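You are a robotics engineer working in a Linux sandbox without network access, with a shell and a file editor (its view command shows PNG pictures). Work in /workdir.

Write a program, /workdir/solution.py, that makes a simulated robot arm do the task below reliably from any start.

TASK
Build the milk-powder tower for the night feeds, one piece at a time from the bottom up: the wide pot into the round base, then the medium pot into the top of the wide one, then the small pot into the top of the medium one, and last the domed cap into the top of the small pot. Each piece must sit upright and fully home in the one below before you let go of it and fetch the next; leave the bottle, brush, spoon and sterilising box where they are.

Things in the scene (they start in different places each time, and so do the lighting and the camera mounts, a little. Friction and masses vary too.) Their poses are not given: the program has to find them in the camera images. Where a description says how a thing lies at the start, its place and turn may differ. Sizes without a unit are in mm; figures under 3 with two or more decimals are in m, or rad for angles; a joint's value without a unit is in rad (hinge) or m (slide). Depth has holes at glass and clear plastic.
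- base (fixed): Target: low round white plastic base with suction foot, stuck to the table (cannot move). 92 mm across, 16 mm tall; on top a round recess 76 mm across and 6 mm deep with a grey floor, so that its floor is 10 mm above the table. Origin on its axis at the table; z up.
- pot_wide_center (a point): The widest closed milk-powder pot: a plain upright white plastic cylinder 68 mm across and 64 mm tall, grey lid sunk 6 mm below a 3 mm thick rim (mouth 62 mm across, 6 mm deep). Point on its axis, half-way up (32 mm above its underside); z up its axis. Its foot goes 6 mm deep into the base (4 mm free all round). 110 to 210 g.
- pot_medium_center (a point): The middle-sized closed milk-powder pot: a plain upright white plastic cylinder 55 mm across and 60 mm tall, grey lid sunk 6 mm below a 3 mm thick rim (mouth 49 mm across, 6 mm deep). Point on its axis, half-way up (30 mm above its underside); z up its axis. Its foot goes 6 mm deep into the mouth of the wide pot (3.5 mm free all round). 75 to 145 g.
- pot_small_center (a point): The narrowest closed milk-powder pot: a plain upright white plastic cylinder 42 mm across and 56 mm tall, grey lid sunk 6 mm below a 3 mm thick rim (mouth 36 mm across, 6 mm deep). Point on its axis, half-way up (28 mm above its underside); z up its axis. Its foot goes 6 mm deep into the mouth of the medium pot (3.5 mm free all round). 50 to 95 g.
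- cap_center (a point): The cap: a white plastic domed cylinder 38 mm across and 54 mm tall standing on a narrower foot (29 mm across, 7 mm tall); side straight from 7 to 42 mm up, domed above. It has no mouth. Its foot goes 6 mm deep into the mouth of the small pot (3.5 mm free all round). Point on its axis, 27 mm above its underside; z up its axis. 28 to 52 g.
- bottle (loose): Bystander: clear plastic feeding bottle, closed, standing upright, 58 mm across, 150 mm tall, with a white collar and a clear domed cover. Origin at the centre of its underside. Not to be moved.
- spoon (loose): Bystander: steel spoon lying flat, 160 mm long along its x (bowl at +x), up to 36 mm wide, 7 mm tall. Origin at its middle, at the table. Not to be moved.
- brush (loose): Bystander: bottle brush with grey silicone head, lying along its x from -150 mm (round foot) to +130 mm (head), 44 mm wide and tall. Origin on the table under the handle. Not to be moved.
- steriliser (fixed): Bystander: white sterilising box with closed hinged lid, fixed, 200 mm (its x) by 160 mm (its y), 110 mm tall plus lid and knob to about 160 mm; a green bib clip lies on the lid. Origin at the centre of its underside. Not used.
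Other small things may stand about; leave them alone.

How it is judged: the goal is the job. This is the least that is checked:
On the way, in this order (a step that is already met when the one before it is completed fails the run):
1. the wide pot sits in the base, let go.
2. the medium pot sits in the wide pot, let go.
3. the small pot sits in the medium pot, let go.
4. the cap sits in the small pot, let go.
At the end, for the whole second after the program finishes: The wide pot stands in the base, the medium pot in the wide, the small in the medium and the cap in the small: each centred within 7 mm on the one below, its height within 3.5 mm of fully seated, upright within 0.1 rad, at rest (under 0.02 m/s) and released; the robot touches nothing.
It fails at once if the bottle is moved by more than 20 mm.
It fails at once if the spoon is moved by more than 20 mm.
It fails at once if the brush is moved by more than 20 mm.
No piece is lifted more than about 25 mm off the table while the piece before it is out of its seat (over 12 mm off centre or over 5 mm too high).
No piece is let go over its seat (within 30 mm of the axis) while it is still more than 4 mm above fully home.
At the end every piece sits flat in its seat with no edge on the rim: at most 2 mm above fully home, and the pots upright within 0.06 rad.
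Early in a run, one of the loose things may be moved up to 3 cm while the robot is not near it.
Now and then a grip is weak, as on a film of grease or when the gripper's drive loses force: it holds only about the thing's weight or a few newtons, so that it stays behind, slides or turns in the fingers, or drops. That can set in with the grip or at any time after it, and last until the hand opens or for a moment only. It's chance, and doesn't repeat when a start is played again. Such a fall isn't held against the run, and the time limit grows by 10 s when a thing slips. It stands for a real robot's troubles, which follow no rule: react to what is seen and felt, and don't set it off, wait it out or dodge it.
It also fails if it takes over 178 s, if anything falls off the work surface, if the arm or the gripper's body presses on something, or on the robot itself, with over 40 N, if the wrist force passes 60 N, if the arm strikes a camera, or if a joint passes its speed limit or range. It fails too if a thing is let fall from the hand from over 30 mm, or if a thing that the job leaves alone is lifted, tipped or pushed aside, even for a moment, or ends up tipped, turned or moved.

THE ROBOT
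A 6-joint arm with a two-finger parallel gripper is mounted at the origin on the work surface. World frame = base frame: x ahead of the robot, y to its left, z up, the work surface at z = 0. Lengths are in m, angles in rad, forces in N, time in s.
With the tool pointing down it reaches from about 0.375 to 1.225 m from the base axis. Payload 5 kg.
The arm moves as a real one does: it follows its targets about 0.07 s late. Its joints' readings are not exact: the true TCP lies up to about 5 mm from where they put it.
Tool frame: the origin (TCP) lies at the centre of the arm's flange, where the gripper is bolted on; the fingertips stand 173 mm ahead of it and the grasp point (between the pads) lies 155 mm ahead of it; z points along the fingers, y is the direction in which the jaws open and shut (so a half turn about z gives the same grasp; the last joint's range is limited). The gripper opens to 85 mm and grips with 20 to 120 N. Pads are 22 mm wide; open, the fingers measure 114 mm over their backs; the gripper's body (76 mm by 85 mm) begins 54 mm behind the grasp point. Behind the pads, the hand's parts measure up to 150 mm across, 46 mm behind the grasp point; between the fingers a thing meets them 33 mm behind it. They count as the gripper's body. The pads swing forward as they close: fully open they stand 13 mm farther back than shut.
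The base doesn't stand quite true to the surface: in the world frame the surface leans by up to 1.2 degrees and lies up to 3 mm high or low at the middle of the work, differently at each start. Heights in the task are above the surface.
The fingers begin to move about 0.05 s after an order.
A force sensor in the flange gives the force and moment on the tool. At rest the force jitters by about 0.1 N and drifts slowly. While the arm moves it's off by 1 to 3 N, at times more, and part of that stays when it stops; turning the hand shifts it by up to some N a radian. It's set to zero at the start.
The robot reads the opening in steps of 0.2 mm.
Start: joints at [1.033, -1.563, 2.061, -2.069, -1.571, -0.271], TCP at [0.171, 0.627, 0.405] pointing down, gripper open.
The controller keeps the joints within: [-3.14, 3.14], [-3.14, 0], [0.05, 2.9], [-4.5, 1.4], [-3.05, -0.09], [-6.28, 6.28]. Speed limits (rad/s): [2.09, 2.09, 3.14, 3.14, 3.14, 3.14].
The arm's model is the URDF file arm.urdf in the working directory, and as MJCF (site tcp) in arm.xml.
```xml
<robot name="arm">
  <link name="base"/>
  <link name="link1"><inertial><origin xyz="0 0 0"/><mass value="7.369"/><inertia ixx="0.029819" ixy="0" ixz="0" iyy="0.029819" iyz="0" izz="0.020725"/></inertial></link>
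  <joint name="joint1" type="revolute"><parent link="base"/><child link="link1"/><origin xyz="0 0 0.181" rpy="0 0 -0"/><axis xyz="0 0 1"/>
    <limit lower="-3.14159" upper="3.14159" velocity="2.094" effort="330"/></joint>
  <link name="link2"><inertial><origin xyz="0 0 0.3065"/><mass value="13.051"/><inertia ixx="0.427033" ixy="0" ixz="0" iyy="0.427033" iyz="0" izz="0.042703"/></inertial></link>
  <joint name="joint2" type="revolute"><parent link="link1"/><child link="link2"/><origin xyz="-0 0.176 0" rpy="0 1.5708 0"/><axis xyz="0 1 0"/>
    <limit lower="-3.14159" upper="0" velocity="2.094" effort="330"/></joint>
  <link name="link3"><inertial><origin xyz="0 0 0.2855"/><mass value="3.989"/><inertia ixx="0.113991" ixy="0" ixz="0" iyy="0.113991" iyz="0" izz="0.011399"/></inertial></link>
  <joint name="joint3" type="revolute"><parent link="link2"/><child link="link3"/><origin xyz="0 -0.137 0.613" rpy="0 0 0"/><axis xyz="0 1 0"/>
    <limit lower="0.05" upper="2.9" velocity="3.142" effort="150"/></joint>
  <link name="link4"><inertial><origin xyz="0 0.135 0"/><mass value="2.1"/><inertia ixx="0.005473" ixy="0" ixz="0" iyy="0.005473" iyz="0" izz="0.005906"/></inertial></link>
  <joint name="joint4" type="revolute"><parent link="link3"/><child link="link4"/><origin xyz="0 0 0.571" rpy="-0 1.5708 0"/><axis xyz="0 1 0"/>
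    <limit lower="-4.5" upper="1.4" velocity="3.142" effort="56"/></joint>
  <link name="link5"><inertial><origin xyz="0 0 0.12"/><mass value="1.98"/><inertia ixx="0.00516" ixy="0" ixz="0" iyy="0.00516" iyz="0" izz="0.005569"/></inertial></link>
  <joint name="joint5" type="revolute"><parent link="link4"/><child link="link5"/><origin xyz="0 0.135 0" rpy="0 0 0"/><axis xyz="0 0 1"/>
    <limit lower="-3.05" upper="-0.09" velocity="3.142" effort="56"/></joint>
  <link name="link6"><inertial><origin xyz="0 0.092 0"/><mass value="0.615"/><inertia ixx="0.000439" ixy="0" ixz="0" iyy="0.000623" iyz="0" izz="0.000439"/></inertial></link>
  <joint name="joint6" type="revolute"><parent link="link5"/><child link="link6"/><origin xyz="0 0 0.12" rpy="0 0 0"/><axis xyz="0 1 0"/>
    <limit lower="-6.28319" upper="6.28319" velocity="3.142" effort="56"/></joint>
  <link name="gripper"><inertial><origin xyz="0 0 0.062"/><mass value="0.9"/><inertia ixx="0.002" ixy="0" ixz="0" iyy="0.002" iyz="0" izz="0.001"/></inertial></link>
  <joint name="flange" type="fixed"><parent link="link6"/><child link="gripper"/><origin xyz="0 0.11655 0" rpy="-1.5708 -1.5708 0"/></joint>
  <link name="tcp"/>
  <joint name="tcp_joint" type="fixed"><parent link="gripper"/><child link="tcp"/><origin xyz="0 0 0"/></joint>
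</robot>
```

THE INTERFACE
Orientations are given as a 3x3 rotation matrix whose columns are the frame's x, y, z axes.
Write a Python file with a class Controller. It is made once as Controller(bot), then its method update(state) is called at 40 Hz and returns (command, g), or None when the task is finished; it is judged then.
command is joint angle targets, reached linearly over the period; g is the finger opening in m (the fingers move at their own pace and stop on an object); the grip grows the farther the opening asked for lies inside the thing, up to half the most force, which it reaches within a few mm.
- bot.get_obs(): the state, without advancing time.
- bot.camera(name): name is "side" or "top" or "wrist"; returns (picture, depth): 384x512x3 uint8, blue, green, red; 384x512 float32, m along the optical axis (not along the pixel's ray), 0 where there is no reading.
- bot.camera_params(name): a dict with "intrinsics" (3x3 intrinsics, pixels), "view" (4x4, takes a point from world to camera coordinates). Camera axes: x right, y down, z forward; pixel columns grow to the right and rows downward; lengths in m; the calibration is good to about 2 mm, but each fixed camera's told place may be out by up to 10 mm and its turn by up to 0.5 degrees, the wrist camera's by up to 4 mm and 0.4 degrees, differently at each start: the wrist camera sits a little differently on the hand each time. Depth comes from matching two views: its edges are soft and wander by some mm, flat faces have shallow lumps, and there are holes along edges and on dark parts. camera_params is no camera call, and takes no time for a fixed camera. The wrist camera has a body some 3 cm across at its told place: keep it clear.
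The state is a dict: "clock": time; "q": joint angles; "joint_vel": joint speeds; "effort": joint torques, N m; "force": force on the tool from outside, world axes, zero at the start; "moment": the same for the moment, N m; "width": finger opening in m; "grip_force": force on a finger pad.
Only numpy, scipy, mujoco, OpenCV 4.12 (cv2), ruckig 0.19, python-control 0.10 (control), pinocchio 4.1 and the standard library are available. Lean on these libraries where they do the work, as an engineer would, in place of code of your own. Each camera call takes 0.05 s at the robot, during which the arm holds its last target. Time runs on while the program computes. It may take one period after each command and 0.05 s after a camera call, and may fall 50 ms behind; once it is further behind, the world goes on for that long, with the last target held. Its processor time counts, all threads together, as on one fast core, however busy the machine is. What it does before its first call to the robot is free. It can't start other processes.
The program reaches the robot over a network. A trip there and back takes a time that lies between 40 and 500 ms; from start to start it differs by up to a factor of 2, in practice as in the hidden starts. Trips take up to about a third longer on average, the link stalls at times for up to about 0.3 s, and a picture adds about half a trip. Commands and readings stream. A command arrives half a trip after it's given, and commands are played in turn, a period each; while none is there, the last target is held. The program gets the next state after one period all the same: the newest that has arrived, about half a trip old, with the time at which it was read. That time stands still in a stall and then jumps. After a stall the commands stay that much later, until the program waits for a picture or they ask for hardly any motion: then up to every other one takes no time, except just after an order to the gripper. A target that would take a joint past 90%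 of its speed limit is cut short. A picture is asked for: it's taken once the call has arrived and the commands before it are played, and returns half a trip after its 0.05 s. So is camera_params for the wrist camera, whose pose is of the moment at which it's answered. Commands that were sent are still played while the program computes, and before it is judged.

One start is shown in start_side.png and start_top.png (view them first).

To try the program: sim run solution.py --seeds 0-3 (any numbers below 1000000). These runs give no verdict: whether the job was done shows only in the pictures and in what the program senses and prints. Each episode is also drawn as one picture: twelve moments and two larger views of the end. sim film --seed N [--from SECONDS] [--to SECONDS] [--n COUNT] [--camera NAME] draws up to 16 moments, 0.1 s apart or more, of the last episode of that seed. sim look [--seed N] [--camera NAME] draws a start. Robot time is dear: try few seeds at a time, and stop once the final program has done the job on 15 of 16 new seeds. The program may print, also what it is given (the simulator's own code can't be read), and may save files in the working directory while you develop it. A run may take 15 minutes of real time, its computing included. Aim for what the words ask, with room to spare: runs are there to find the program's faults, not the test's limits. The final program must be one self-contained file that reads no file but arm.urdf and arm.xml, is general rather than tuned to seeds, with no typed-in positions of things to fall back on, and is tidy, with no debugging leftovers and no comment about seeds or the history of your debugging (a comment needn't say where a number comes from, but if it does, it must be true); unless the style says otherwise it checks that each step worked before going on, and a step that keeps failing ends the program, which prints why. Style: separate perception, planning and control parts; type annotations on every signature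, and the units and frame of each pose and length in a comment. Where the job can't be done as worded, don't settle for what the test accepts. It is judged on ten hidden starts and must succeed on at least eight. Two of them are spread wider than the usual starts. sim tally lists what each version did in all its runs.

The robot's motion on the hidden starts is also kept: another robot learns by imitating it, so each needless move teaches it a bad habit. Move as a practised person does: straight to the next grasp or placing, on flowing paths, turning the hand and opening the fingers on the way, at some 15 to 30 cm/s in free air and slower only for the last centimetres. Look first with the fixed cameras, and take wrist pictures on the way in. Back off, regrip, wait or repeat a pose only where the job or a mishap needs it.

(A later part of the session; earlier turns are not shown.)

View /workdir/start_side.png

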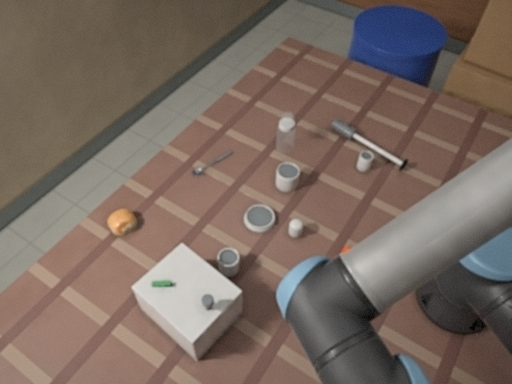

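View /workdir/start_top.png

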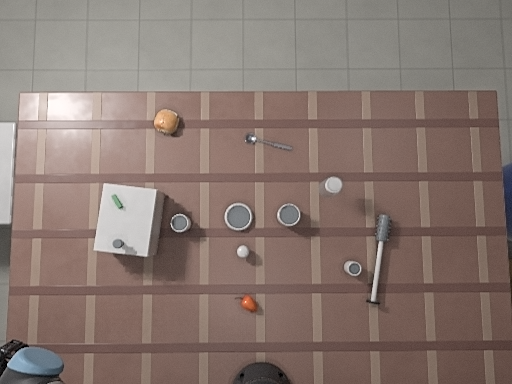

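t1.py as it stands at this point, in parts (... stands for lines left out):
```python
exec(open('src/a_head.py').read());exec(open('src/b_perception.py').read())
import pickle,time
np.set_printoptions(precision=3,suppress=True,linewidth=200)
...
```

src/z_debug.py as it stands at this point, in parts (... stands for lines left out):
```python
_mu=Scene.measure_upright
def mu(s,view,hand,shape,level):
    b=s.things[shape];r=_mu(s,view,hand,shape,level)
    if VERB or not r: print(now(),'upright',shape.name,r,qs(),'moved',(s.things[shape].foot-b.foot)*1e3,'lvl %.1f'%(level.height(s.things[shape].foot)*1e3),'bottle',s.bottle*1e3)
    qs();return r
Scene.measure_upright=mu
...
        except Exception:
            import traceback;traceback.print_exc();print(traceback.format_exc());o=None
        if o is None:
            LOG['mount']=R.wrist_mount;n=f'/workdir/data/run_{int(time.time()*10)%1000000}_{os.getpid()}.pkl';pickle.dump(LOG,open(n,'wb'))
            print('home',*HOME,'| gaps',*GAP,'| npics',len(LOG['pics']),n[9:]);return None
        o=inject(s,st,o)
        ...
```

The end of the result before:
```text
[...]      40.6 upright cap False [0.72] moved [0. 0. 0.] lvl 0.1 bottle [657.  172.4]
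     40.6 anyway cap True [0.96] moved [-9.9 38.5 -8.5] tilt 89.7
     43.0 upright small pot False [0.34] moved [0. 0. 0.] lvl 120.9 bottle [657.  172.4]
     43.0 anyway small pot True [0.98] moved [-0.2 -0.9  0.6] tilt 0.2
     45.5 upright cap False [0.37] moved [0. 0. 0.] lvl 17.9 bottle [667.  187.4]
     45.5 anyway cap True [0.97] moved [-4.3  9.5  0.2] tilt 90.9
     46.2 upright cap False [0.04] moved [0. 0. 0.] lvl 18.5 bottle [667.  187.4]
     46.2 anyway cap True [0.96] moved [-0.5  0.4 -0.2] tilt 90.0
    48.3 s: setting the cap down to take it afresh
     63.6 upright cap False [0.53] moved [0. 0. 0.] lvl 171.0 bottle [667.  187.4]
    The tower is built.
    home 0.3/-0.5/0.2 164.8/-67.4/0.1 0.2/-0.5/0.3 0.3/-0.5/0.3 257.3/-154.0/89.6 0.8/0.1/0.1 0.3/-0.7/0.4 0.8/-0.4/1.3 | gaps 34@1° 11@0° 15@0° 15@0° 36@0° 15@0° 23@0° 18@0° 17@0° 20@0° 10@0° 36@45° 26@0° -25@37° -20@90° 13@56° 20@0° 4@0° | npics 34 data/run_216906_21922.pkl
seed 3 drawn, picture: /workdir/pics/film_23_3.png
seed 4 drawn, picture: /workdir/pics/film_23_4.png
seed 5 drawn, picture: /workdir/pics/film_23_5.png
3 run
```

```bash
cd /workdir; cat > show.py <<'E'
import pickle,sys,numpy as np,cv2
L=pickle.load(open(sys.argv[1],'rb'));a,b=float(sys.argv[2]),float(sys.argv[3]);ims=[]
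for i,p in enumerate(L['pics']):
    if a<=p['o']['clock']<=b:
        im=p['im'].copy();cv2.putText(im,f"{i} {p['o']['clock']:.1f}",(5,25),0,.8,(0,255,255),2);ims.append(im)
ims=ims[:12]
while len(ims)%4: ims.append(ims[0]*0)
cv2.imwrite(sys.argv[4],np.vstack([np.hstack(ims[i:i+4]) for i in range(0,len(ims),4)]))
E
python show.py data/run_216420_21923.pkl 41 70 pics/a.png; python show.py data/run_216906_21922.pkl 37 60 pics/b.png
```

View /workdir/pics/a.png

View /workdir/pics/b.png

View /workdir/pics/film_23_3.png

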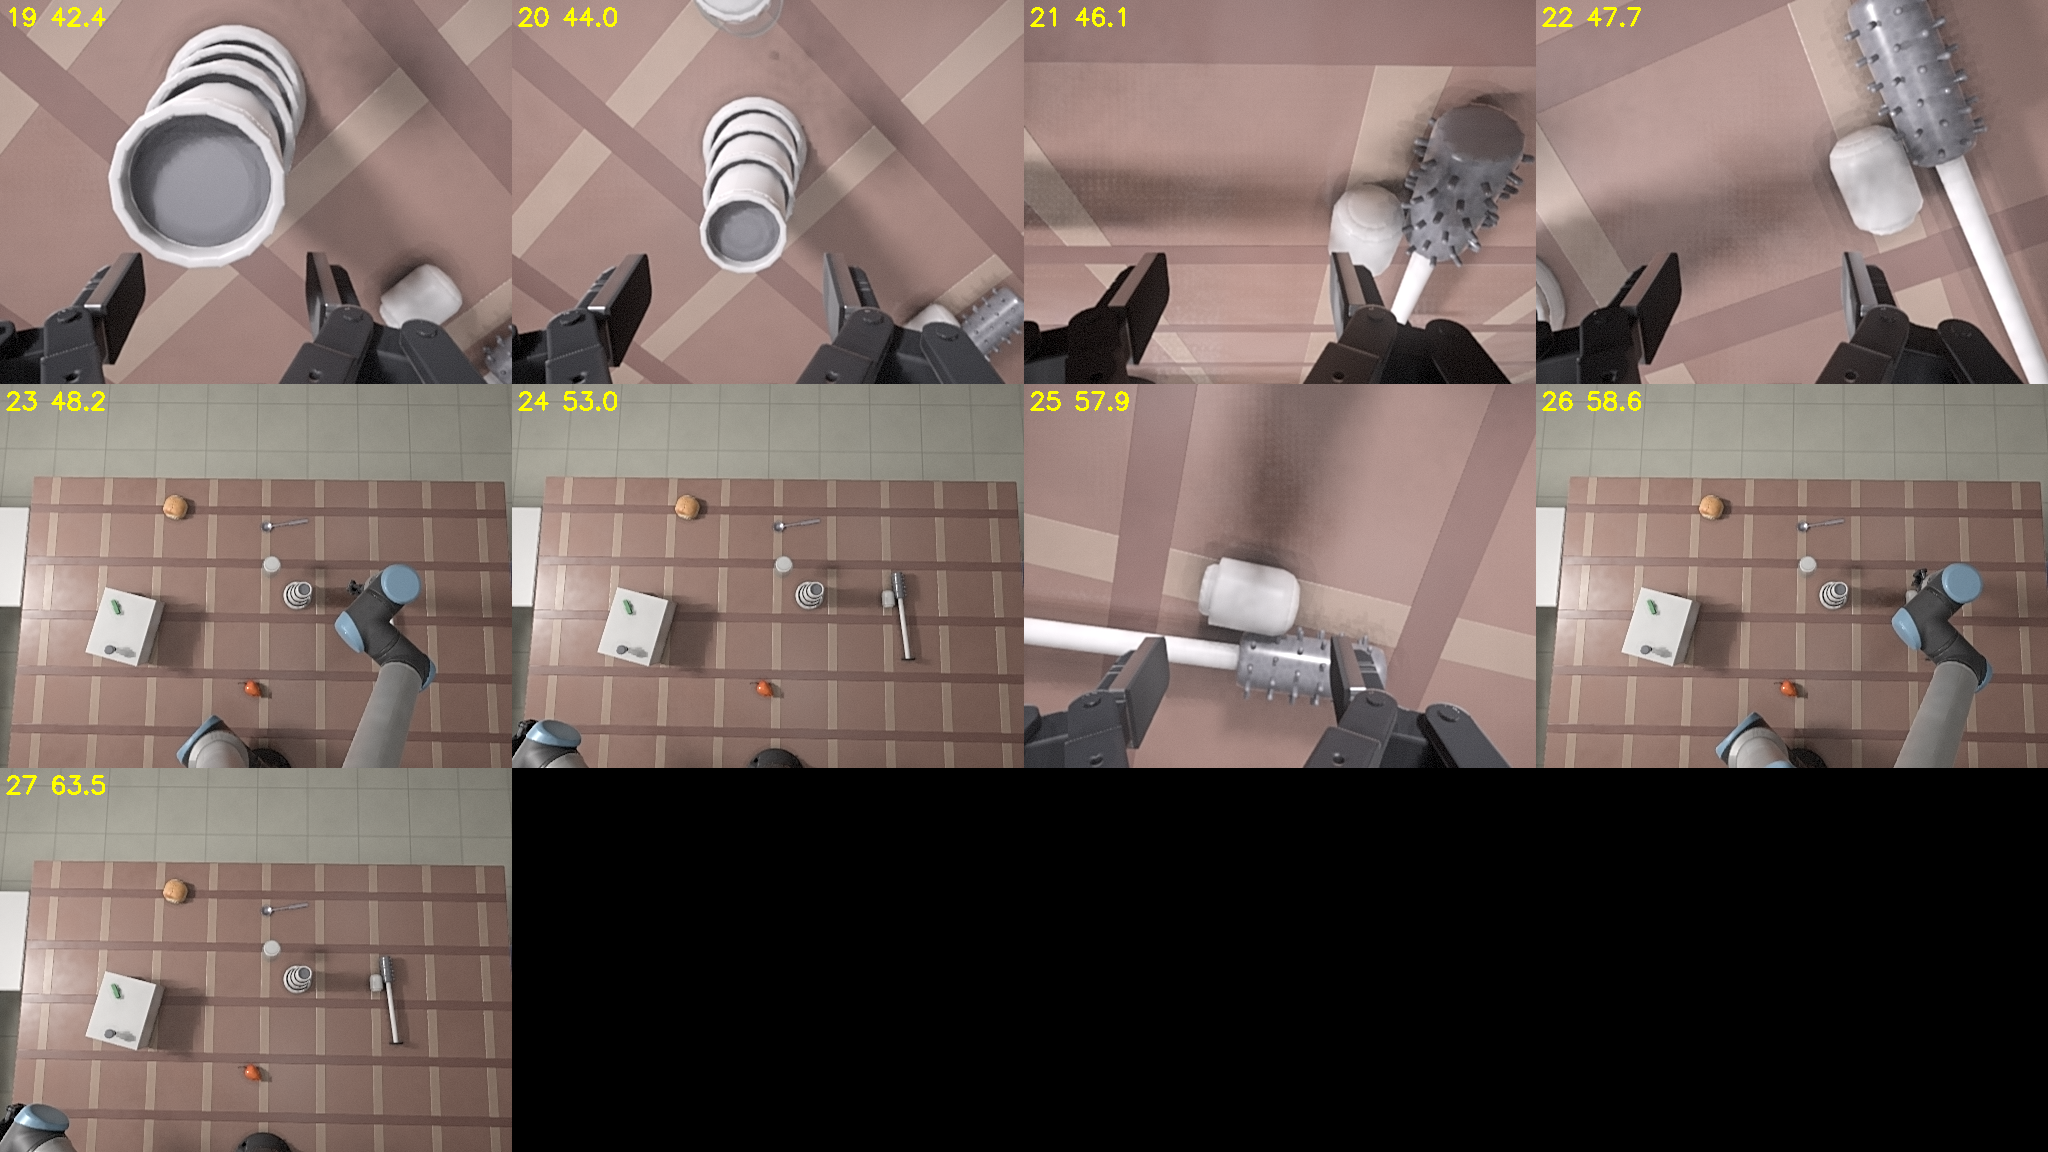

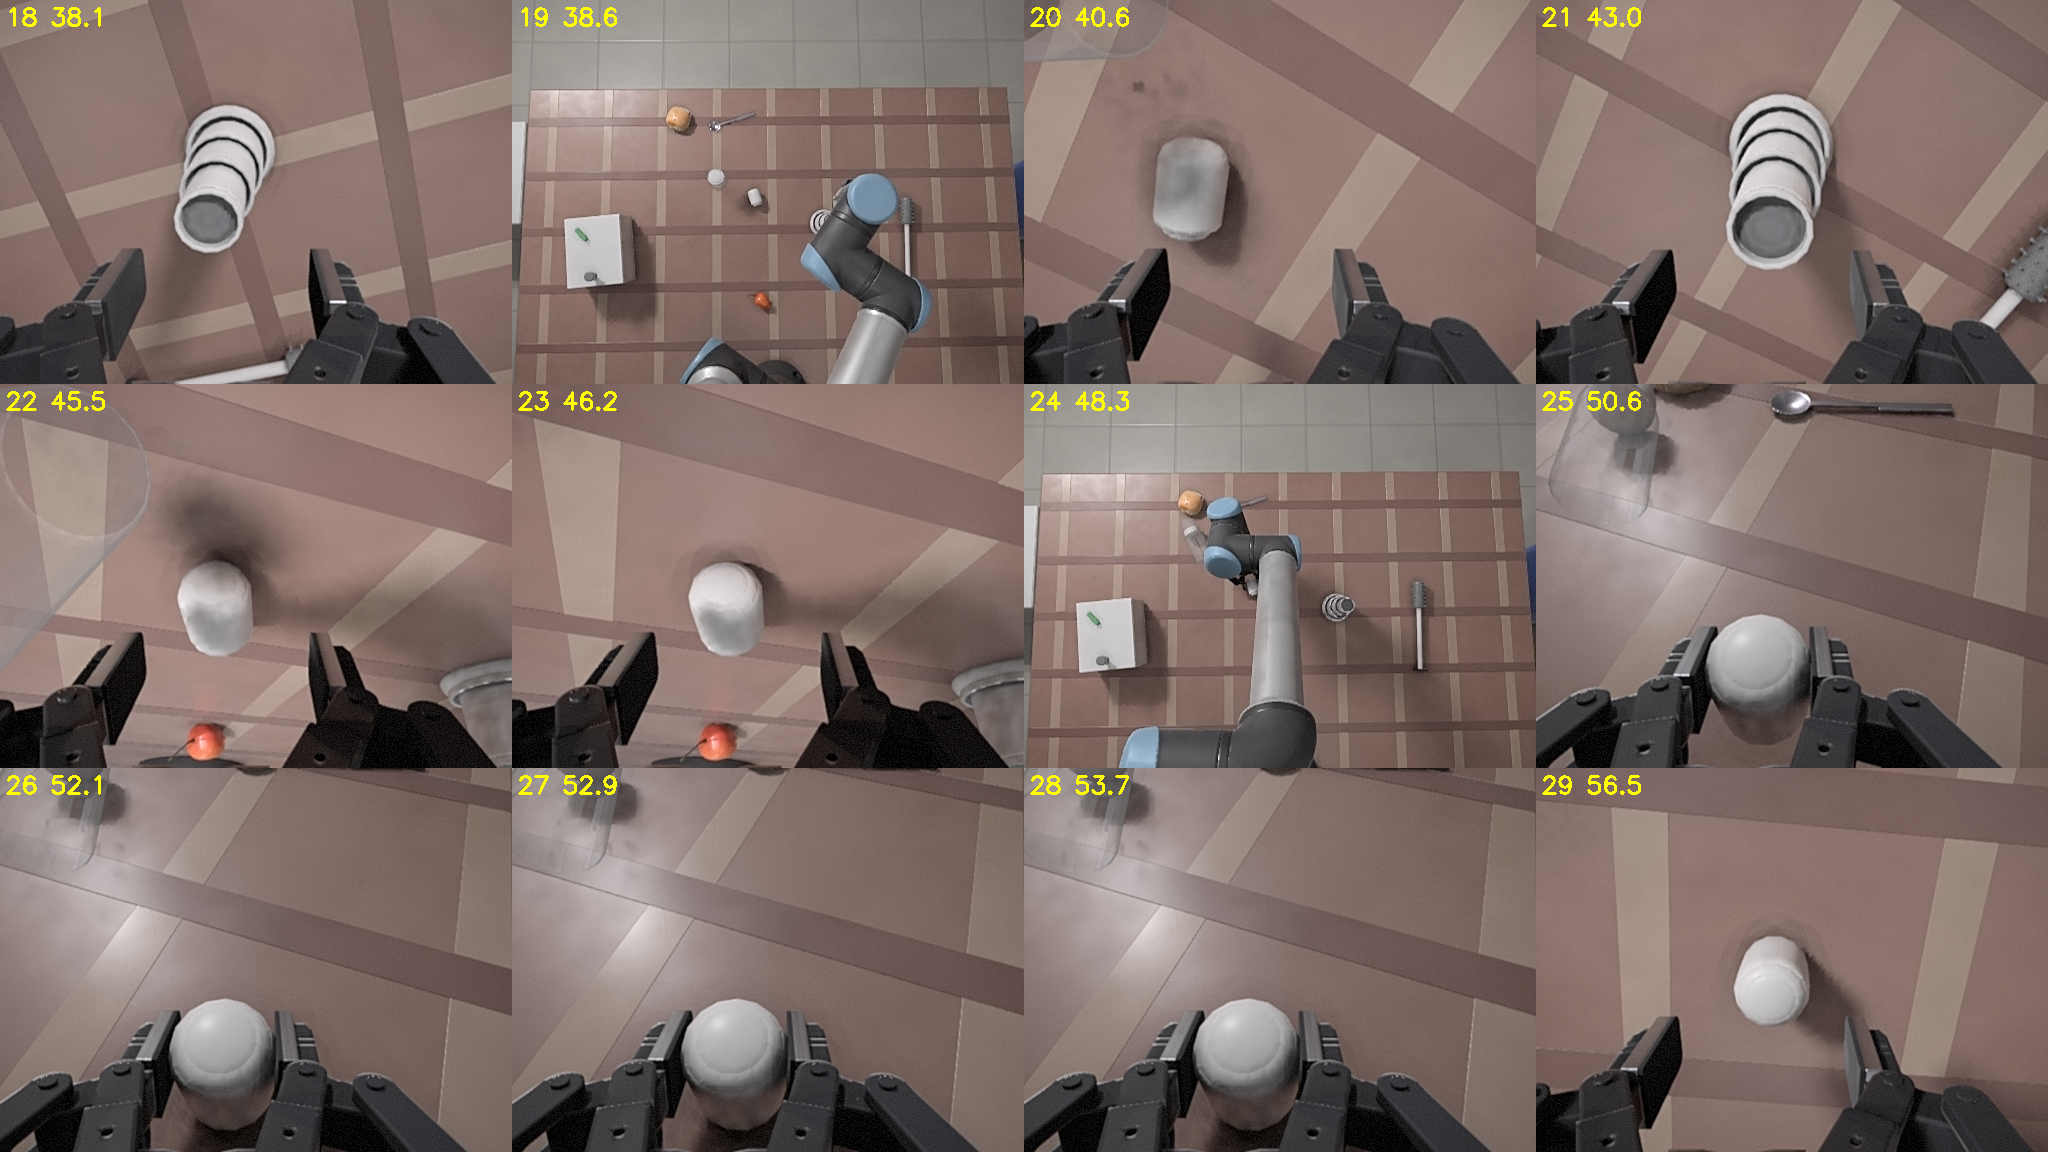

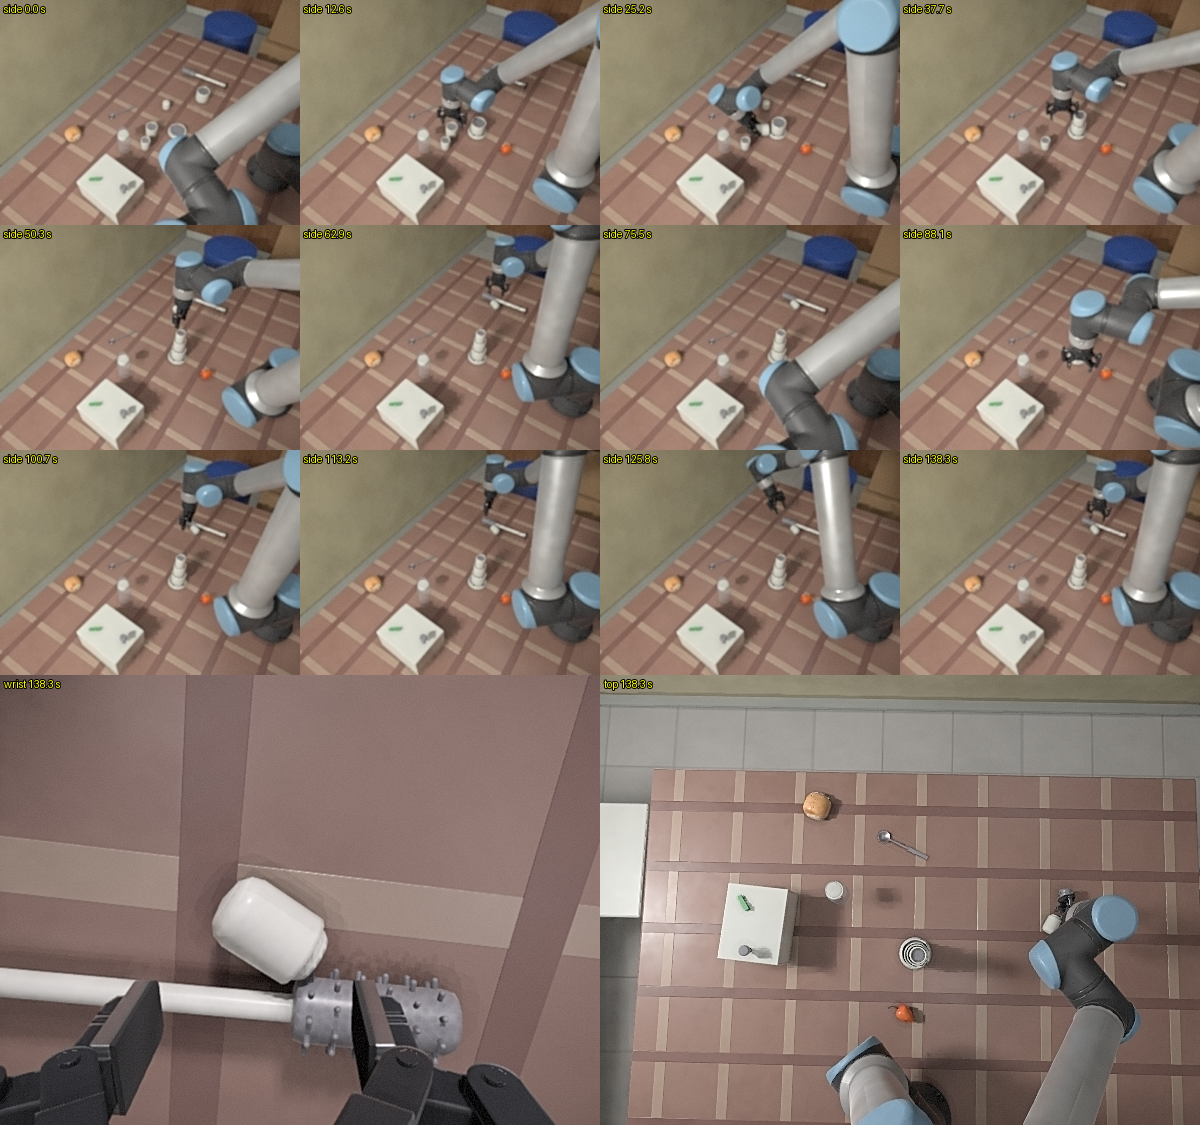

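```bash
cd /workdir; python - <<'E'
from ed import *
edit('a_head.py',('''def transform(''','''def grip_width(held: Thing) -> float:
    """Size (m) across the jaws of a piece given in the hand frame."""
    return held.shape.height if abs(held.axis[1]) > 0.7 else 2 * held.shape.radius


def transform('''))
P='b_perception.py'
edit(P,
("""        self.clutter = self._cells(points[self._unexplained(points, None, 0.024)])
""","""        self.clutter = self._cells(points[self._unexplained(points, None, 0.024)])
        self.flat_clutter = self._grey_patches(view)  # the same for what depth misses: the spoon
"""),
("""        self.clutter[:, :2] += shift
""","""        self.clutter[:, :2] += shift
        self.flat_clutter[:, :2] += shift
"""),
('''    def spot(self''','''    def _grey_patches(self, view: View) -> Array:
        """Cells (see `_cells`) at table height that are much greyer than the table's cloth."""
        level = view.valid & (np.abs(self.table.height(view.points)) < 0.012)
        saturation = cv2.cvtColor(view.picture, cv2.COLOR_BGR2HSV)[::2, ::2, 1]
        points = view.points[level & (saturation < 0.5 * np.median(saturation[level]))]
        return self._cells(points[self._unexplained(points, None, 0.024)])

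    def spot(self'''),
("""(np.abs(local[:, 1]) > shape.radius - 0.004)""","(np.abs(local[:, 1]) > half_width - 0.004)"),
("""(np.abs(local[:, 1]) < shape.radius + 0.004)""","(np.abs(local[:, 1]) < half_width + 0.004)"),
("        shape = expected.shape\n","        shape, half_width = expected.shape, grip_width(expected) / 2\n"),
)
between(P,"    def measure_any_way_up","    def measure_held",'''    def measure_any_way_up(self, view: View, hand: Array, shape: Shape) -> bool:
        """Measure the shape in a wrist view, whether it stands, leans or lies."""
        before = self.things[shape]
        mask = self._beyond_hand(view, hand)
        mask[mask] = self._unexplained(view.points[mask], shape, 0.004)
        points = view.points[mask]
        if len(self.clutter):  # part the piece from whatever it may have rolled against
            distance, nearest = KDTree(self.clutter[:, :2]).query(points[:, :2])
            mask[mask] = (distance > 0.012) | (self.table.height(points) > self.clutter[nearest, 2] + 0.03)
        labels, count = ndimage.label(ndimage.binary_opening(mask, np.ones((3, 3))))
        lumps = [view.points[labels == label] for label in range(1, count + 1)]
        lumps = [lump for lump in lumps if len(lump) > 200]
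        lumps.sort(key=lambda lump: np.linalg.norm(lump.mean(axis=0) - before.centre))
        up, (first, second) = self.table.up, across(self.table.up)
        level_axes = [np.cos(a) * first + np.sin(a) * second for a in np.arange(8) * np.pi / 4]
        for lump in lumps[:3]:
            heights = self.table.height(lump)
            top = np.percentile(heights, 97)
            crown = lump[heights > top - 0.012, :2].mean(axis=0)
            fits = []
            for axis in [before.axis, up, -up] + level_axes:
                drop = shape.height / 2 if abs(axis @ up) > 0.5 else shape.radius
                foot = self.table.lift(crown, top - drop) - axis * shape.height / 2
                fits.append(fit_shape(points, Thing(shape, foot, axis), may_tilt=True))
            best = min(fits, key=lambda fit: misfit(fit, lump) - 0.002 * fit_quality(view, points, fit))
            if fit_quality(view, points, best) > GOOD_FIT:
                self.things[shape] = best
                return True
        return False

''')
edit(P,('''def match_disc(''','''def misfit(thing: Thing, points: Array, limit: float = 0.003) -> float:
    """Mean distance (m) from the points to the thing, none counting for more than `limit` m."""
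    return float(np.minimum(surface_distance(thing, points), limit).mean())


def match_disc('''),
("np.minimum(surface_distance(guess, sample), 0.006).sum()","misfit(guess, sample, 0.006)"),
("np.minimum(surface_distance(fit, sample), 0.003).sum()","misfit(fit, sample)"),
("""        misfit = np.abs(design @ slope - points[:, 2])
        keep = misfit < 3.5 * np.median(misfit)""","""        error = np.abs(design @ slope - points[:, 2])
        keep = error < 3.5 * np.median(error)"""))
between(P,"    def neighbours","\x00" if False else "        rows = [[*self.table",'''    def _posts(self, cells: Array, radius: float) -> Array:
        """Obstacles (see `obstacles`) of the given radius (m) for cells (see `_cells`)."""
        tops = self.table.lift(cells[:, :2], cells[:, 2])[:, 2]
        return np.c_[cells[:, :2], np.full(len(cells), radius), tops]

    def obstacles_near(self, view: View, hand: Array, shape: Shape) -> Array:
        """Obstacles for grasping the shape, with its surroundings taken from a wrist view."""
        thing = self.things[shape]
        mask = self._beyond_hand(view, hand) & (self.table.height(view.points) > 0.005)
        mask[mask] = surface_distance(thing, view.points[mask]) > 0.008
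        seen = self._posts(self._cells(view.points[ndimage.binary_erosion(mask, iterations=2)]), 0.004)
        known = self.obstacles([shape])
        replaced = (known[:, 2] < 0.01) & (np.linalg.norm(known[:, :2] - thing.centre[:2], axis=1) < 0.06)
        return np.vstack([known[~replaced], seen])

    def obstacles_on_table(self, shape: Shape) -> Array:
        """Obstacles for setting the shape down, flat things included."""
        return np.vstack([self.obstacles([shape]), self._posts(self.flat_clutter, 0.012)])

    def obstacles(self, without: Iterable[Shape] = ()) -> Array:
        """Upright cylinders round all but the named things: rows of x, y, radius, top z (m, world)."""
''')
edit(P,("""        cells = self.table.lift(self.clutter[:, :2], self.clutter[:, 2])
        return np.vstack([rows, np.c_[cells, np.full(len(cells), 0.009)]])[:, [0, 1, 3, 2]]
""","""        return np.vstack([np.array(rows)[:, [0, 1, 3, 2]], self._posts(self.clutter, 0.009)])
"""))
edit('a_head.py',("from scipy.spatial.distance","from scipy.spatial import KDTree\nfrom scipy.spatial.distance"))
Q='c_planning.py'
between(Q,"def opening_for","def hand_balls",'''def opening_for(held: Thing) -> float:
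    """Finger opening (m) with which to come at a piece (hand frame) and leave it."""
    from_above = held.axis[2] < -0.9
    return min(FULL_OPENING, grip_width(held) + (0.026 if from_above else 0.016))


''')
between(Q,"def ball_gaps","def fingers_clear_rim",'''def wrist_housings(rotations: Array, positions: Array) -> Array:
    """World centres (n, 2, 3; m) of the housings of joints 5 and 4 for n hand poses."""
    approach = rotations[:, :, 2]
    crossing = positions - (GRASP_REACH + 0.11655) * approach  # of the axes of joints 5 and 6
    aside = np.arcsin(np.minimum(0.174 / np.hypot(crossing[:, 0], crossing[:, 1]), 1.0))
    heading = np.arctan2(crossing[:, 1], crossing[:, 0]) - aside
    normal = np.c_[-np.sin(heading), np.cos(heading), np.zeros(len(heading))]  # of the arm's plane
    inward = np.cross(normal, approach)
    fifth = crossing + 0.12 * inward / np.linalg.norm(inward, axis=1, keepdims=True)
    return np.stack([fifth, fifth - 0.135 * normal], axis=1)


def ball_gaps(rotations: Array, positions: Array, balls: Array, obstacles: Array) -> Array:
    """Gap (m) to the nearest obstacle for each ball and the two wrist housings, at n hand poses."""
    centres = np.einsum("nij,bj->nbi", rotations, balls[:, :3]) + positions[:, None]
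    centres = np.concatenate([centres, wrist_housings(rotations, positions)], axis=1).reshape(-1, 3)
    low, high = centres.min(axis=0) - 0.12, centres.max(axis=0) + 0.12
    near = (obstacles[:, :2] > low[:2]).all(axis=1) & (obstacles[:, :2] < high[:2]).all(axis=1)
    obstacles = obstacles[near & (obstacles[:, 3] > low[2])]
    beside = cdist(centres[:, :2], obstacles[:, :2]) - obstacles[:, 2]
    above = centres[:, 2:] - obstacles[:, 3]
    squared = np.maximum(beside, 0.0) ** 2 + np.maximum(above, 0.0) ** 2
    distance = np.sqrt(squared.min(axis=1, initial=1.0)).reshape(len(positions), -1)
    return distance - np.r_[balls[:, 3], 0.065, 0.075]


def approach_gaps(poses: Array, balls: Array, obstacles: Array) -> Array:
    """The least of `ball_gaps` at each of the hand poses (n, 4, 4) and on the way straight to it."""
    return np.min([
        ball_gaps(poses[:, :3, :3], poses[:, :3, 3] - back * poses[:, :3, 2], balls, obstacles)
        for back in (0.0, 0.035, 0.07)
    ], axis=0)


def pose_costs(poses: list[Array], now: Array, balls: Array, obstacles: Array) -> Array:
    """For each hand pose, its turn from the pose `now` (rad) plus a price for lack of room."""
    stack = np.array(poses)
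    gaps = approach_gaps(stack, balls, obstacles)
    crowding = ((np.maximum(CLEARANCE - gaps, 0.0) / 0.014) ** 2).sum(axis=1)
    crowding += COLLISION_COST * (gaps.min(axis=1) < -0.004)  # the balls are that much too big
    return crowding + Rotation.from_matrix(stack[:, :3, :3] @ now[:3, :3].T).magnitude()


def best_spin(pose: Array, piece: Thing, now: Array, obstacles: Array) -> Array:
    """The hand pose turned about the axis of the piece it has, to whichever heading costs least."""
    rotations = turn(np.radians(np.arange(-172.5, 181, 7.5))[:, None] * piece.axis)
    poses = [make_pose(r @ pose[:3, :3], piece.foot + r @ (pose[:3, 3] - piece.foot)) for r in rotations]
    balls = hand_balls(opening_for(piece.moved(np.linalg.inv(pose))))
    return poses[pose_costs(poses, now, balls, obstacles).argmin()]


def plan_grasp(thing: Thing, now: Array, obstacles: Array) -> Array:
    """Hand pose for taking a standing piece from above."""
    pose = make_pose(swing(now[:3, 2], -thing.axis) @ now[:3, :3], thing.at(thing.shape.grasp_height))
    return best_spin(pose, thing, now, obstacles)


def leaning_grasp(thing: Thing, table: Plane, point: Array, jaw: Array, lean: float) -> Array:
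    """Hand pose aimed at `point` (m), leant `lean` rad about `jaw`, held back from rim and table."""
    shape = thing.shape
    approach = -turn(-lean * jaw) @ table.up
    approach = unit(approach - (approach @ jaw) * jaw)
    rim_depth = max((point - thing.at(h)) @ approach for h in (0.0, shape.height))
    rim_depth += shape.radius * np.linalg.norm(np.cross(approach, thing.axis))
    tip_depth = 0.017 + (PAD_HALF_WIDTH * abs(np.sin(lean)) + 0.004 - table.height(point)) / np.cos(lean)
    rotation = np.c_[np.cross(jaw, approach), jaw, approach]
    return make_pose(rotation, point - approach * max(0.0, rim_depth - 0.027, tip_depth))


def righting_grasps(thing: Thing, table: Plane) -> list[Array]:
    """Hand poses for a fallen piece, leant so that a quarter turn leans them about as far back."""
    tipped = angle_between(thing.axis, table.up)
    if tipped > UPENDED:  # any jaw direction will do to lay it on its side
        jaws = turn(np.arange(24)[:, None] * np.pi / 12 * thing.axis) @ across(thing.axis)[0]
        point = thing.at(0.020)
    else:
        jaws, point = [unit(np.cross(thing.axis, table.up))], thing.at(thing.shape.grasp_height + 0.002)
    return [
        leaning_grasp(thing, table, point, side * jaw, side * share * min(tipped, np.pi / 2))
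        for jaw, share, side in product(jaws, (0.5, 0.4, 0.6), (-1, 1))
    ]


def plan_fallen_grasp(thing: Thing, table: Plane, now: Array, obstacles: Array) -> Array:
    """Hand pose for standing a fallen piece up or, if it is hemmed in, just for lifting it out."""
    crosswise, lengthwise = (
        [
            leaning_grasp(thing, table, thing.centre, side * jaw, lean)
            for side, lean in product((-1, 1), (0.0, -0.25, 0.25, -0.5, 0.5))
        ]
        for jaw in (unit(np.cross(thing.axis, table.up)), thing.axis)
    )
    lying = abs(thing.axis @ table.up) < 0.3
    for poses in [righting_grasps(thing, table)] + ([crosswise, lengthwise] if lying else []):
        balls = hand_balls(opening_for(thing.moved(np.linalg.inv(poses[0]))))
        costs = pose_costs(poses, now, balls, obstacles)
        if costs.min() < COLLISION_COST:
            return poses[costs.argmin()]
    raise TaskFailure(f"the {thing.shape.name} has fallen where the hand cannot take it")


def carry_pose(held: Thing, now: Array, target: Thing) -> Array:
    """The hand pose, turned least from `now`, that brings `held` (hand frame) to `target`."""
    rotation = swing(now[:3, :3] @ held.axis, target.axis) @ now[:3, :3]
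    return make_pose(rotation, target.foot - rotation @ held.foot)


def plan_setting_down(held: Thing, now: Array, table: Plane, obstacles: Array) -> Thing:
    """A free place for `held` (hand frame): upright if the hand can lean so far, else on its side."""
    piece, shape = held.moved(now), held.shape
    target = Thing(shape, table.lift(piece.centre[:2]), table.up)
    if angle_between(held.axis, -Z_AXIS) > 1.05:
        axis = unit(piece.axis - (piece.axis @ table.up) * table.up)
        if angle_between(piece.axis, table.up) > UPENDED:
            axis = unit(np.cross(now[:3, 1], table.up))
            axis *= np.sign(axis @ now[:3, 2])
        target = Thing(shape, target.foot + shape.radius * table.up - axis * shape.height / 2, axis)
    poses = [carry_pose(held, now, target)]
    if target.axis @ table.up < 0.5:
        poses += righting_grasps(target, table)[:1]
    places = square_grid(piece.centre[:2], 0.33, 0.03).reshape(-1, 2)
    moves = table.lift(places[np.abs(np.linalg.norm(places, axis=1) - 0.62) < 0.16])
    moves -= table.lift(piece.centre[:2])
    if not len(moves):
        raise TaskFailure(f"there is no place to set the {shape.name} down")
    gaps = np.min([
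        approach_gaps(
            np.array([shifted(pose, move) for move in moves]),
            hand_balls(opening_for(held), target.moved(np.linalg.inv(pose))), obstacles,
        ).min(axis=1)
        for pose in poses
    ], axis=0)
    cost = np.linalg.norm(moves, axis=1) + 15 * np.maximum(CLEARANCE - gaps, 0.0)
    return Thing(shape, target.foot + moves[cost.argmin()], target.axis)


''')
edit(Q,("NEAREST_REACH, FARTHEST_REACH = 0.38, 1.0  # m from the base axis","COLLISION_COST = 1000.0\nUPENDED = 2.6  # rad from upright beyond which a piece stands on its head\nNEAREST_REACH = 0.38  # m from the base axis"))
C='d_control.py'
between(C,"    def carry(","    # ---- placing ----",'''    def carry(self, held: Thing, goal: Array) -> Steps:
        """Take `held` (hand frame) to the hand pose; a Mishap if it is lost on the way."""
        robot, shape = self.robot, held.shape
        balls = hand_balls(grip_width(held), held)
        path = plan_transit(robot.pose, goal, self.lead, balls, self.scene.obstacles([shape]))
        self.lead = np.zeros(3)

        def lost() -> bool:
            """Whether the fingers have shut past the piece; until then, note where it is."""
            if not self.is_empty(held):
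                self.scene.things[shape] = held.moved(robot.arm.hand(robot.state["q"]))
            return self.is_empty(held)

        if not (yield from robot.follow(path, stop=lost)):
            raise self.dropped(shape)

    def is_gripped(self, held: Thing) -> bool:
        """Whether the fingers press on something as wide as `held` (hand frame)."""
        state = self.robot.state
        return abs(state["width"] - grip_width(held)) < 0.004 and state["grip_force"] > 12.0

    def is_empty(self, held: Thing) -> bool:
        """Whether the fingers, set to squeeze `held` (hand frame), meet nothing."""
        state = self.robot.state
        return state["width"] < grip_width(held) - SQUEEZE + 0.0015 and state["grip_force"] < 3.0

    def dropped(self, shape: Shape) -> Mishap:
        """Note that the piece is somewhere under where it was last held."""
        things = self.scene.things
        self.scene.expect_fallen(shape, self.built)
        near_tower = np.linalg.norm((things[shape].foot - things[BASE].foot)[:2]) < 0.09
        self.tower_in_doubt = bool(near_tower) and self.built > 1
        return Mishap(f"the {shape.name} slipped out of the fingers")

    # ---- finding and picking ----

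    def is_standing(self, shape: Shape) -> bool:
        """Whether the piece, as last seen, is upright enough to be taken from above."""
        return angle_between(self.scene.things[shape].axis, self.scene.table.up) < 0.45

    def plan_pick(self, shape: Shape, obstacles: Array) -> tuple[Array, Thing]:
        """Hand pose for grasping the piece as last seen, and the piece in that hand frame."""
        thing, now = self.scene.things[shape], self.robot.pose
        if self.is_standing(shape):
            grasp = plan_grasp(thing, now, obstacles)
        else:
            grasp = plan_fallen_grasp(thing, self.scene.table, now, obstacles)
        return grasp, thing.moved(np.linalg.inv(grasp))

    def look_at(self, shape: Shape) -> Optional[Array]:
        """Measure the piece from where the hand is; the obstacles round it if it was found."""
        scene, pose = self.scene, self.robot.pose
        view = self.robot.look_wrist()
        scene.track_wrist(view)
        found = scene.measure_upright(view, pose, shape, scene.table)
        if found or scene.measure_any_way_up(view, pose, shape):
            return scene.obstacles_near(view, pose, shape)
        return None

    def lines_up(self, shape: Shape, grasp: Array) -> bool:
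        """Whether the hand hovers so that it can go on to the grasp pose in one descent."""
        offset = transform(np.linalg.inv(grasp), self.robot.pose[:3, 3])
        twist = Rotation.from_matrix(grasp[:3, :3].T @ self.robot.pose[:3, :3]).magnitude()
        aside, turned = (0.055, 0.55) if self.is_standing(shape) else (0.015, 0.2)
        return bool(np.hypot(*offset[:2]) < aside and -0.13 < offset[2] < -0.058 and twist < turned)

    def pick(self, shape: Shape, obstacles: Array) -> Steps:
        """Grasp the piece after a look on the way in; returns it in the hand frame."""
        robot, scene = self.robot, self.scene
        grasp, held = self.plan_pick(shape, obstacles)
        for _ in range(4):
            if not self.lines_up(shape, grasp):
                standoff = PICK_HOVER + shape.height - shape.grasp_height
                yield from self.travel(shifted(grasp, -standoff * grasp[:3, 2]), opening_for(held))
            before = scene.things[shape]
            obstacles = self.look_at(shape)
            if obstacles is None:
                raise Mishap(f"the {shape.name} is not where it was")
            grasp, held = self.plan_pick(shape, obstacles)
            still = self.is_standing(shape) or np.linalg.norm(scene.things[shape].centre - before.centre) < 0.004
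            if still and self.lines_up(shape, grasp):
                break
        else:
            raise Mishap(f"the {shape.name} does not lie still")

        resting = robot.state["force"]

        def blocked() -> bool:
            """Whether something pushes on the hand."""
            return bool(np.linalg.norm(robot.state["force"] - resting) > JAM_FORCE)

        self.lead = -WITHDRAWAL * grasp[:3, 2]
        path = plan_descent(robot.pose, grasp, grasp[:3, 2], WITHDRAWAL, 0.06)
        if not (yield from robot.follow(path, opening_for(held), blocked)):
            raise Mishap(f"the fingers met something on the way to the {shape.name}")
        yield from robot.fingers(grip_width(held) - SQUEEZE)
        scene.track_overhead(robot.look_overhead(), TOWER[self.built + 1 :])  # while the grip builds
        if not (yield from robot.wait_for(lambda: self.is_gripped(held), 0.5)):
            yield from robot.fingers(opening_for(held))
            raise Mishap(f"the grip on the {shape.name} did not take")
        self.lead = 0.8 * WITHDRAWAL * scene.table.up
        return held

''')
edit(C,("self.is_empty(held.shape)","self.is_empty(held)"),
("""        robot, shape = self.robot, held.shape
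        self.scene.things[shape] = held.moved(robot.pose)
        yield from robot.fingers(opening_for(shape))""","""        robot = self.robot
        self.scene.things[held.shape] = held.moved(robot.pose)
        yield from robot.fingers(opening_for(held))"""),
("pose = plan_placing(held, robot.pose, home(), scene.obstacles(TOWER[: self.built + 1]))","pose = carry_pose(held, robot.pose, home())\n        pose = best_spin(pose, home(), robot.pose, scene.obstacles(TOWER[: self.built + 1]))"),
("robot.fingers(2 * shape.radius - SQUEEZE)","robot.fingers(grip_width(held) - SQUEEZE)"),
("scene.table, scene.obstacles([shape]))","scene.table, scene.obstacles_on_table(shape))"),
("""        while ball_gaps(hover[None, :3, :3], hover[None, :3, 3], hand_balls(FULL_OPENING), scene.obstacles()).min() < 0.015:
            hover = shifted(hover, 0.01 * up)
        yield from self.travel(hover, opening_for(shape))
        return self.look_at(shape) is not None
""","""        while approach_gaps(hover[None], hand_balls(FULL_OPENING), scene.obstacles()).min() < 0.015:
            hover = shifted(hover, 0.01 * up)
        yield from self.travel(hover, opening_for(standing.moved(np.linalg.inv(grasp))))
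        return self.look_at(shape) is not None
"""))
# keep the last close look's surroundings with the scene, so that every plan for that piece uses them
edit(P,("""    def obstacles_near(self, view: View, hand: Array, shape: Shape) -> Array:
        \"\"\"Obstacles for grasping the shape, with its surroundings taken from a wrist view.\"\"\"
        thing = self.things[shape]
""","""    def map_surroundings(self, view: View, hand: Array, shape: Shape) -> None:
        \"\"\"Note what a wrist view shows standing round the shape, which was just measured in it.\"\"\"
        thing = self.things[shape]
"""),
("""        seen = self._posts(self._cells(view.points[ndimage.binary_erosion(mask, iterations=2)]), 0.004)
        known = self.obstacles([shape])
""","""        cells = self._cells(view.points[ndimage.binary_erosion(mask, iterations=2)])
        self.surroundings[shape] = self._posts(cells, 0.004)

    def obstacles_for_grasp(self, shape: Shape) -> Array:
        \"\"\"Obstacles for grasping the shape; close to it, wrist views overrule the overhead one.\"\"\"
        thing, known = self.things[shape], self.obstacles([shape])
        if shape not in self.surroundings:
            return known
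"""),
("known[~replaced], seen]","known[~replaced], self.surroundings[shape]]"),
("""        self.clutter = np.zeros((0, 3))""","""        self.surroundings: dict[Shape, Array] = {}  # obstacles in each piece's last wrist view
        self.clutter = np.zeros((0, 3))"""))
edit(C,("def plan_pick(self, shape: Shape, obstacles: Array)","def plan_pick(self, shape: Shape)"),
("""        thing, now = self.scene.things[shape], self.robot.pose
""","""        thing, now = self.scene.things[shape], self.robot.pose
        obstacles = self.scene.obstacles_for_grasp(shape)
"""),
("def look_at(self, shape: Shape) -> Optional[Array]:","def look_at(self, shape: Shape) -> bool:"),
("the obstacles round it if it was found","says whether it was found"),
("""        if found or scene.measure_any_way_up(view, pose, shape):
            return scene.obstacles_near(view, pose, shape)
        return None
""","""        if not (found or scene.measure_any_way_up(view, pose, shape)):
            return False
        scene.map_surroundings(view, pose, shape)
        return True
"""),
("def pick(self, shape: Shape, obstacles: Array)","def pick(self, shape: Shape)"),
("""        grasp, held = self.plan_pick(shape, obstacles)
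        for""","""        grasp, held = self.plan_pick(shape)
        for"""),
("""            obstacles = self.look_at(shape)
            if obstacles is None:""","""            if not self.look_at(shape):"""),
("self.plan_pick(shape, obstacles)","self.plan_pick(shape)"),
("self.look_at(shape) is not None","self.look_at(shape)"))
s=open('src/z_debug.py').read()
s=s.replace("pickle.dump(LOG,open(n,'wb'))","LOG['pics']=[dict(p,z=(p['z']*1e4).astype('u2')) for p in LOG['pics'][:45]];pickle.dump(LOG,open(n,'wb'))")
s=s.replace("if VERB or not r: print(now(),'upright'","if VERB or (not r and level is not s.table): print(now(),'upright'")
open('src/z_debug.py','w').write(s)
E
sh build.sh
cat > t4.py <<'E'
import pickle,sys,time
exec(open('solution.py').read())
np.set_printoptions(precision=3,suppress=True,linewidth=200)
def load(f):
    L=pickle.load(open(f,'rb'))
    def view(i):
        p=L['pics'][i];z=p['z'] if p['z'].dtype!='u2' else (p['z']*1e-4).astype('f4')
        return View(p['im'],z,L[p['name']]['intrinsics'],p['pose']@L['mount'] if p['name']=='wrist' else np.linalg.inv(L['top']['view'])),p['pose']
    return L,view
if __name__=='__main__':
  arm=Arm();q=np.array([.2,-1.3,2.,-2.,-1.2,.4]);H=arm.hand(q);print(wrist_housings(H[None,:3,:3],H[None,:3,3]),arm.data.xpos[[5,4]])
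  for f,idx in (('data/run_216420_21923.pkl',(19,21,22,25)),('data/run_216906_21922.pkl',(20,22))):
    L,view=load(f);S=Scene(view(0)[0]);print('flat',len(S.flat_clutter),S.flat_clutter[:,:2].mean(0))
    v,h=view(1);S.track_wrist(v);S.measure_upright(v,h,WIDE,S.table);v,h=view(3);S.measure_upright(v,h,BASE,S.table)
    for k in (1,2,3): S.things[TOWER[k]]=Thing(TOWER[k],S.things[TOWER[k-1]].at(TOWER[k-1].floor),S.table.up)
    for i in idx:
        v,h=view(i);S.track_wrist(v);t=time.time();r=S.measure_any_way_up(v,h,CAP);c=S.things[CAP];S.map_surroundings(v,h,CAP);print(i,r,c.centre,c.axis,time.time()-t)
        try:
            g=plan_fallen_grasp(c,S.table,h,S.obstacles_for_grasp(CAP));held=c.moved(np.linalg.inv(g));print('  held',held.centre,held.axis,approach_gaps(g[None],hand_balls(opening_for(held)),S.obstacles_for_grasp(CAP)).min())
            t=time.time();T=plan_setting_down(held,g,S.table,S.obstacles_on_table(CAP));print('  down',T.centre,T.axis,carry_pose(held,g,T)[:3,2],time.time()-t)
        except TaskFailure as e: print(e)
E
OMP_NUM_THREADS=1 python t4.py
```

```text
[[[0.554 0.29  0.404]
  [0.581 0.158 0.404]]] [[0.554 0.29  0.404]
 [0.581 0.158 0.404]]
flat 142 [0.555 0.528]
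19 True [ 0.572 -0.301  0.023] [ 0.999  0.021 -0.034] 0.8967788219451904
  held [-0.007 -0.     0.013] [ 0.822 -0.    -0.569] 0.0087709952132205
  down [ 0.573 -0.301  0.032] [0.011 0.008 1.   ] [ 0.816  0.013 -0.578] 0.06463217735290527
21 True [ 0.576 -0.359  0.016] [ 0.119 -0.126  0.985] 1.0972657203674316
the cap has fallen where the hand cannot take it
22 True [ 0.57  -0.36   0.022] [ 0.999  0.038 -0.007] 0.6653695106506348
  held [0.    0.    0.007] [ 0. -1. -0.] 0.0031456545478632126
  down [ 0.481 -0.27   0.024] [ 0.999  0.038 -0.012] [ 0.008 -0.484 -0.875] 0.10036110877990723
25 True [ 0.57  -0.36   0.023] [ 1.     0.026 -0.01 ] 0.6539249420166016
  held [-0.     0.     0.007] [-0.  1.  0.] 0.005618019166420367
  down [ 0.48  -0.27   0.024] [ 1.     0.026 -0.011] [ 0.003 -0.488 -0.873] 0.1027519702911377
flat 166 [0.899 0.522]
20 True [0.594 0.091 0.02 ] [0.944 0.329 0.012] 0.9993610382080078
  held [0.    0.    0.007] [0.879 0.    0.477] 0.04147182105511765
  down [0.594 0.    0.019] [0.944 0.329 0.009] [ 0.454  0.169 -0.875] 0.4659574031829834
22 True [0.59 0.1  0.02] [ 0.939  0.344 -0.005] 1.0329349040985107
  held [ 0.    -0.     0.007] [ 0.87  -0.     0.493] 0.04306346320244668
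  down [0.59  0.01  0.019] [0.939 0.343 0.01 ] [ 0.468  0.182 -0.865] 0.27822399139404297
```

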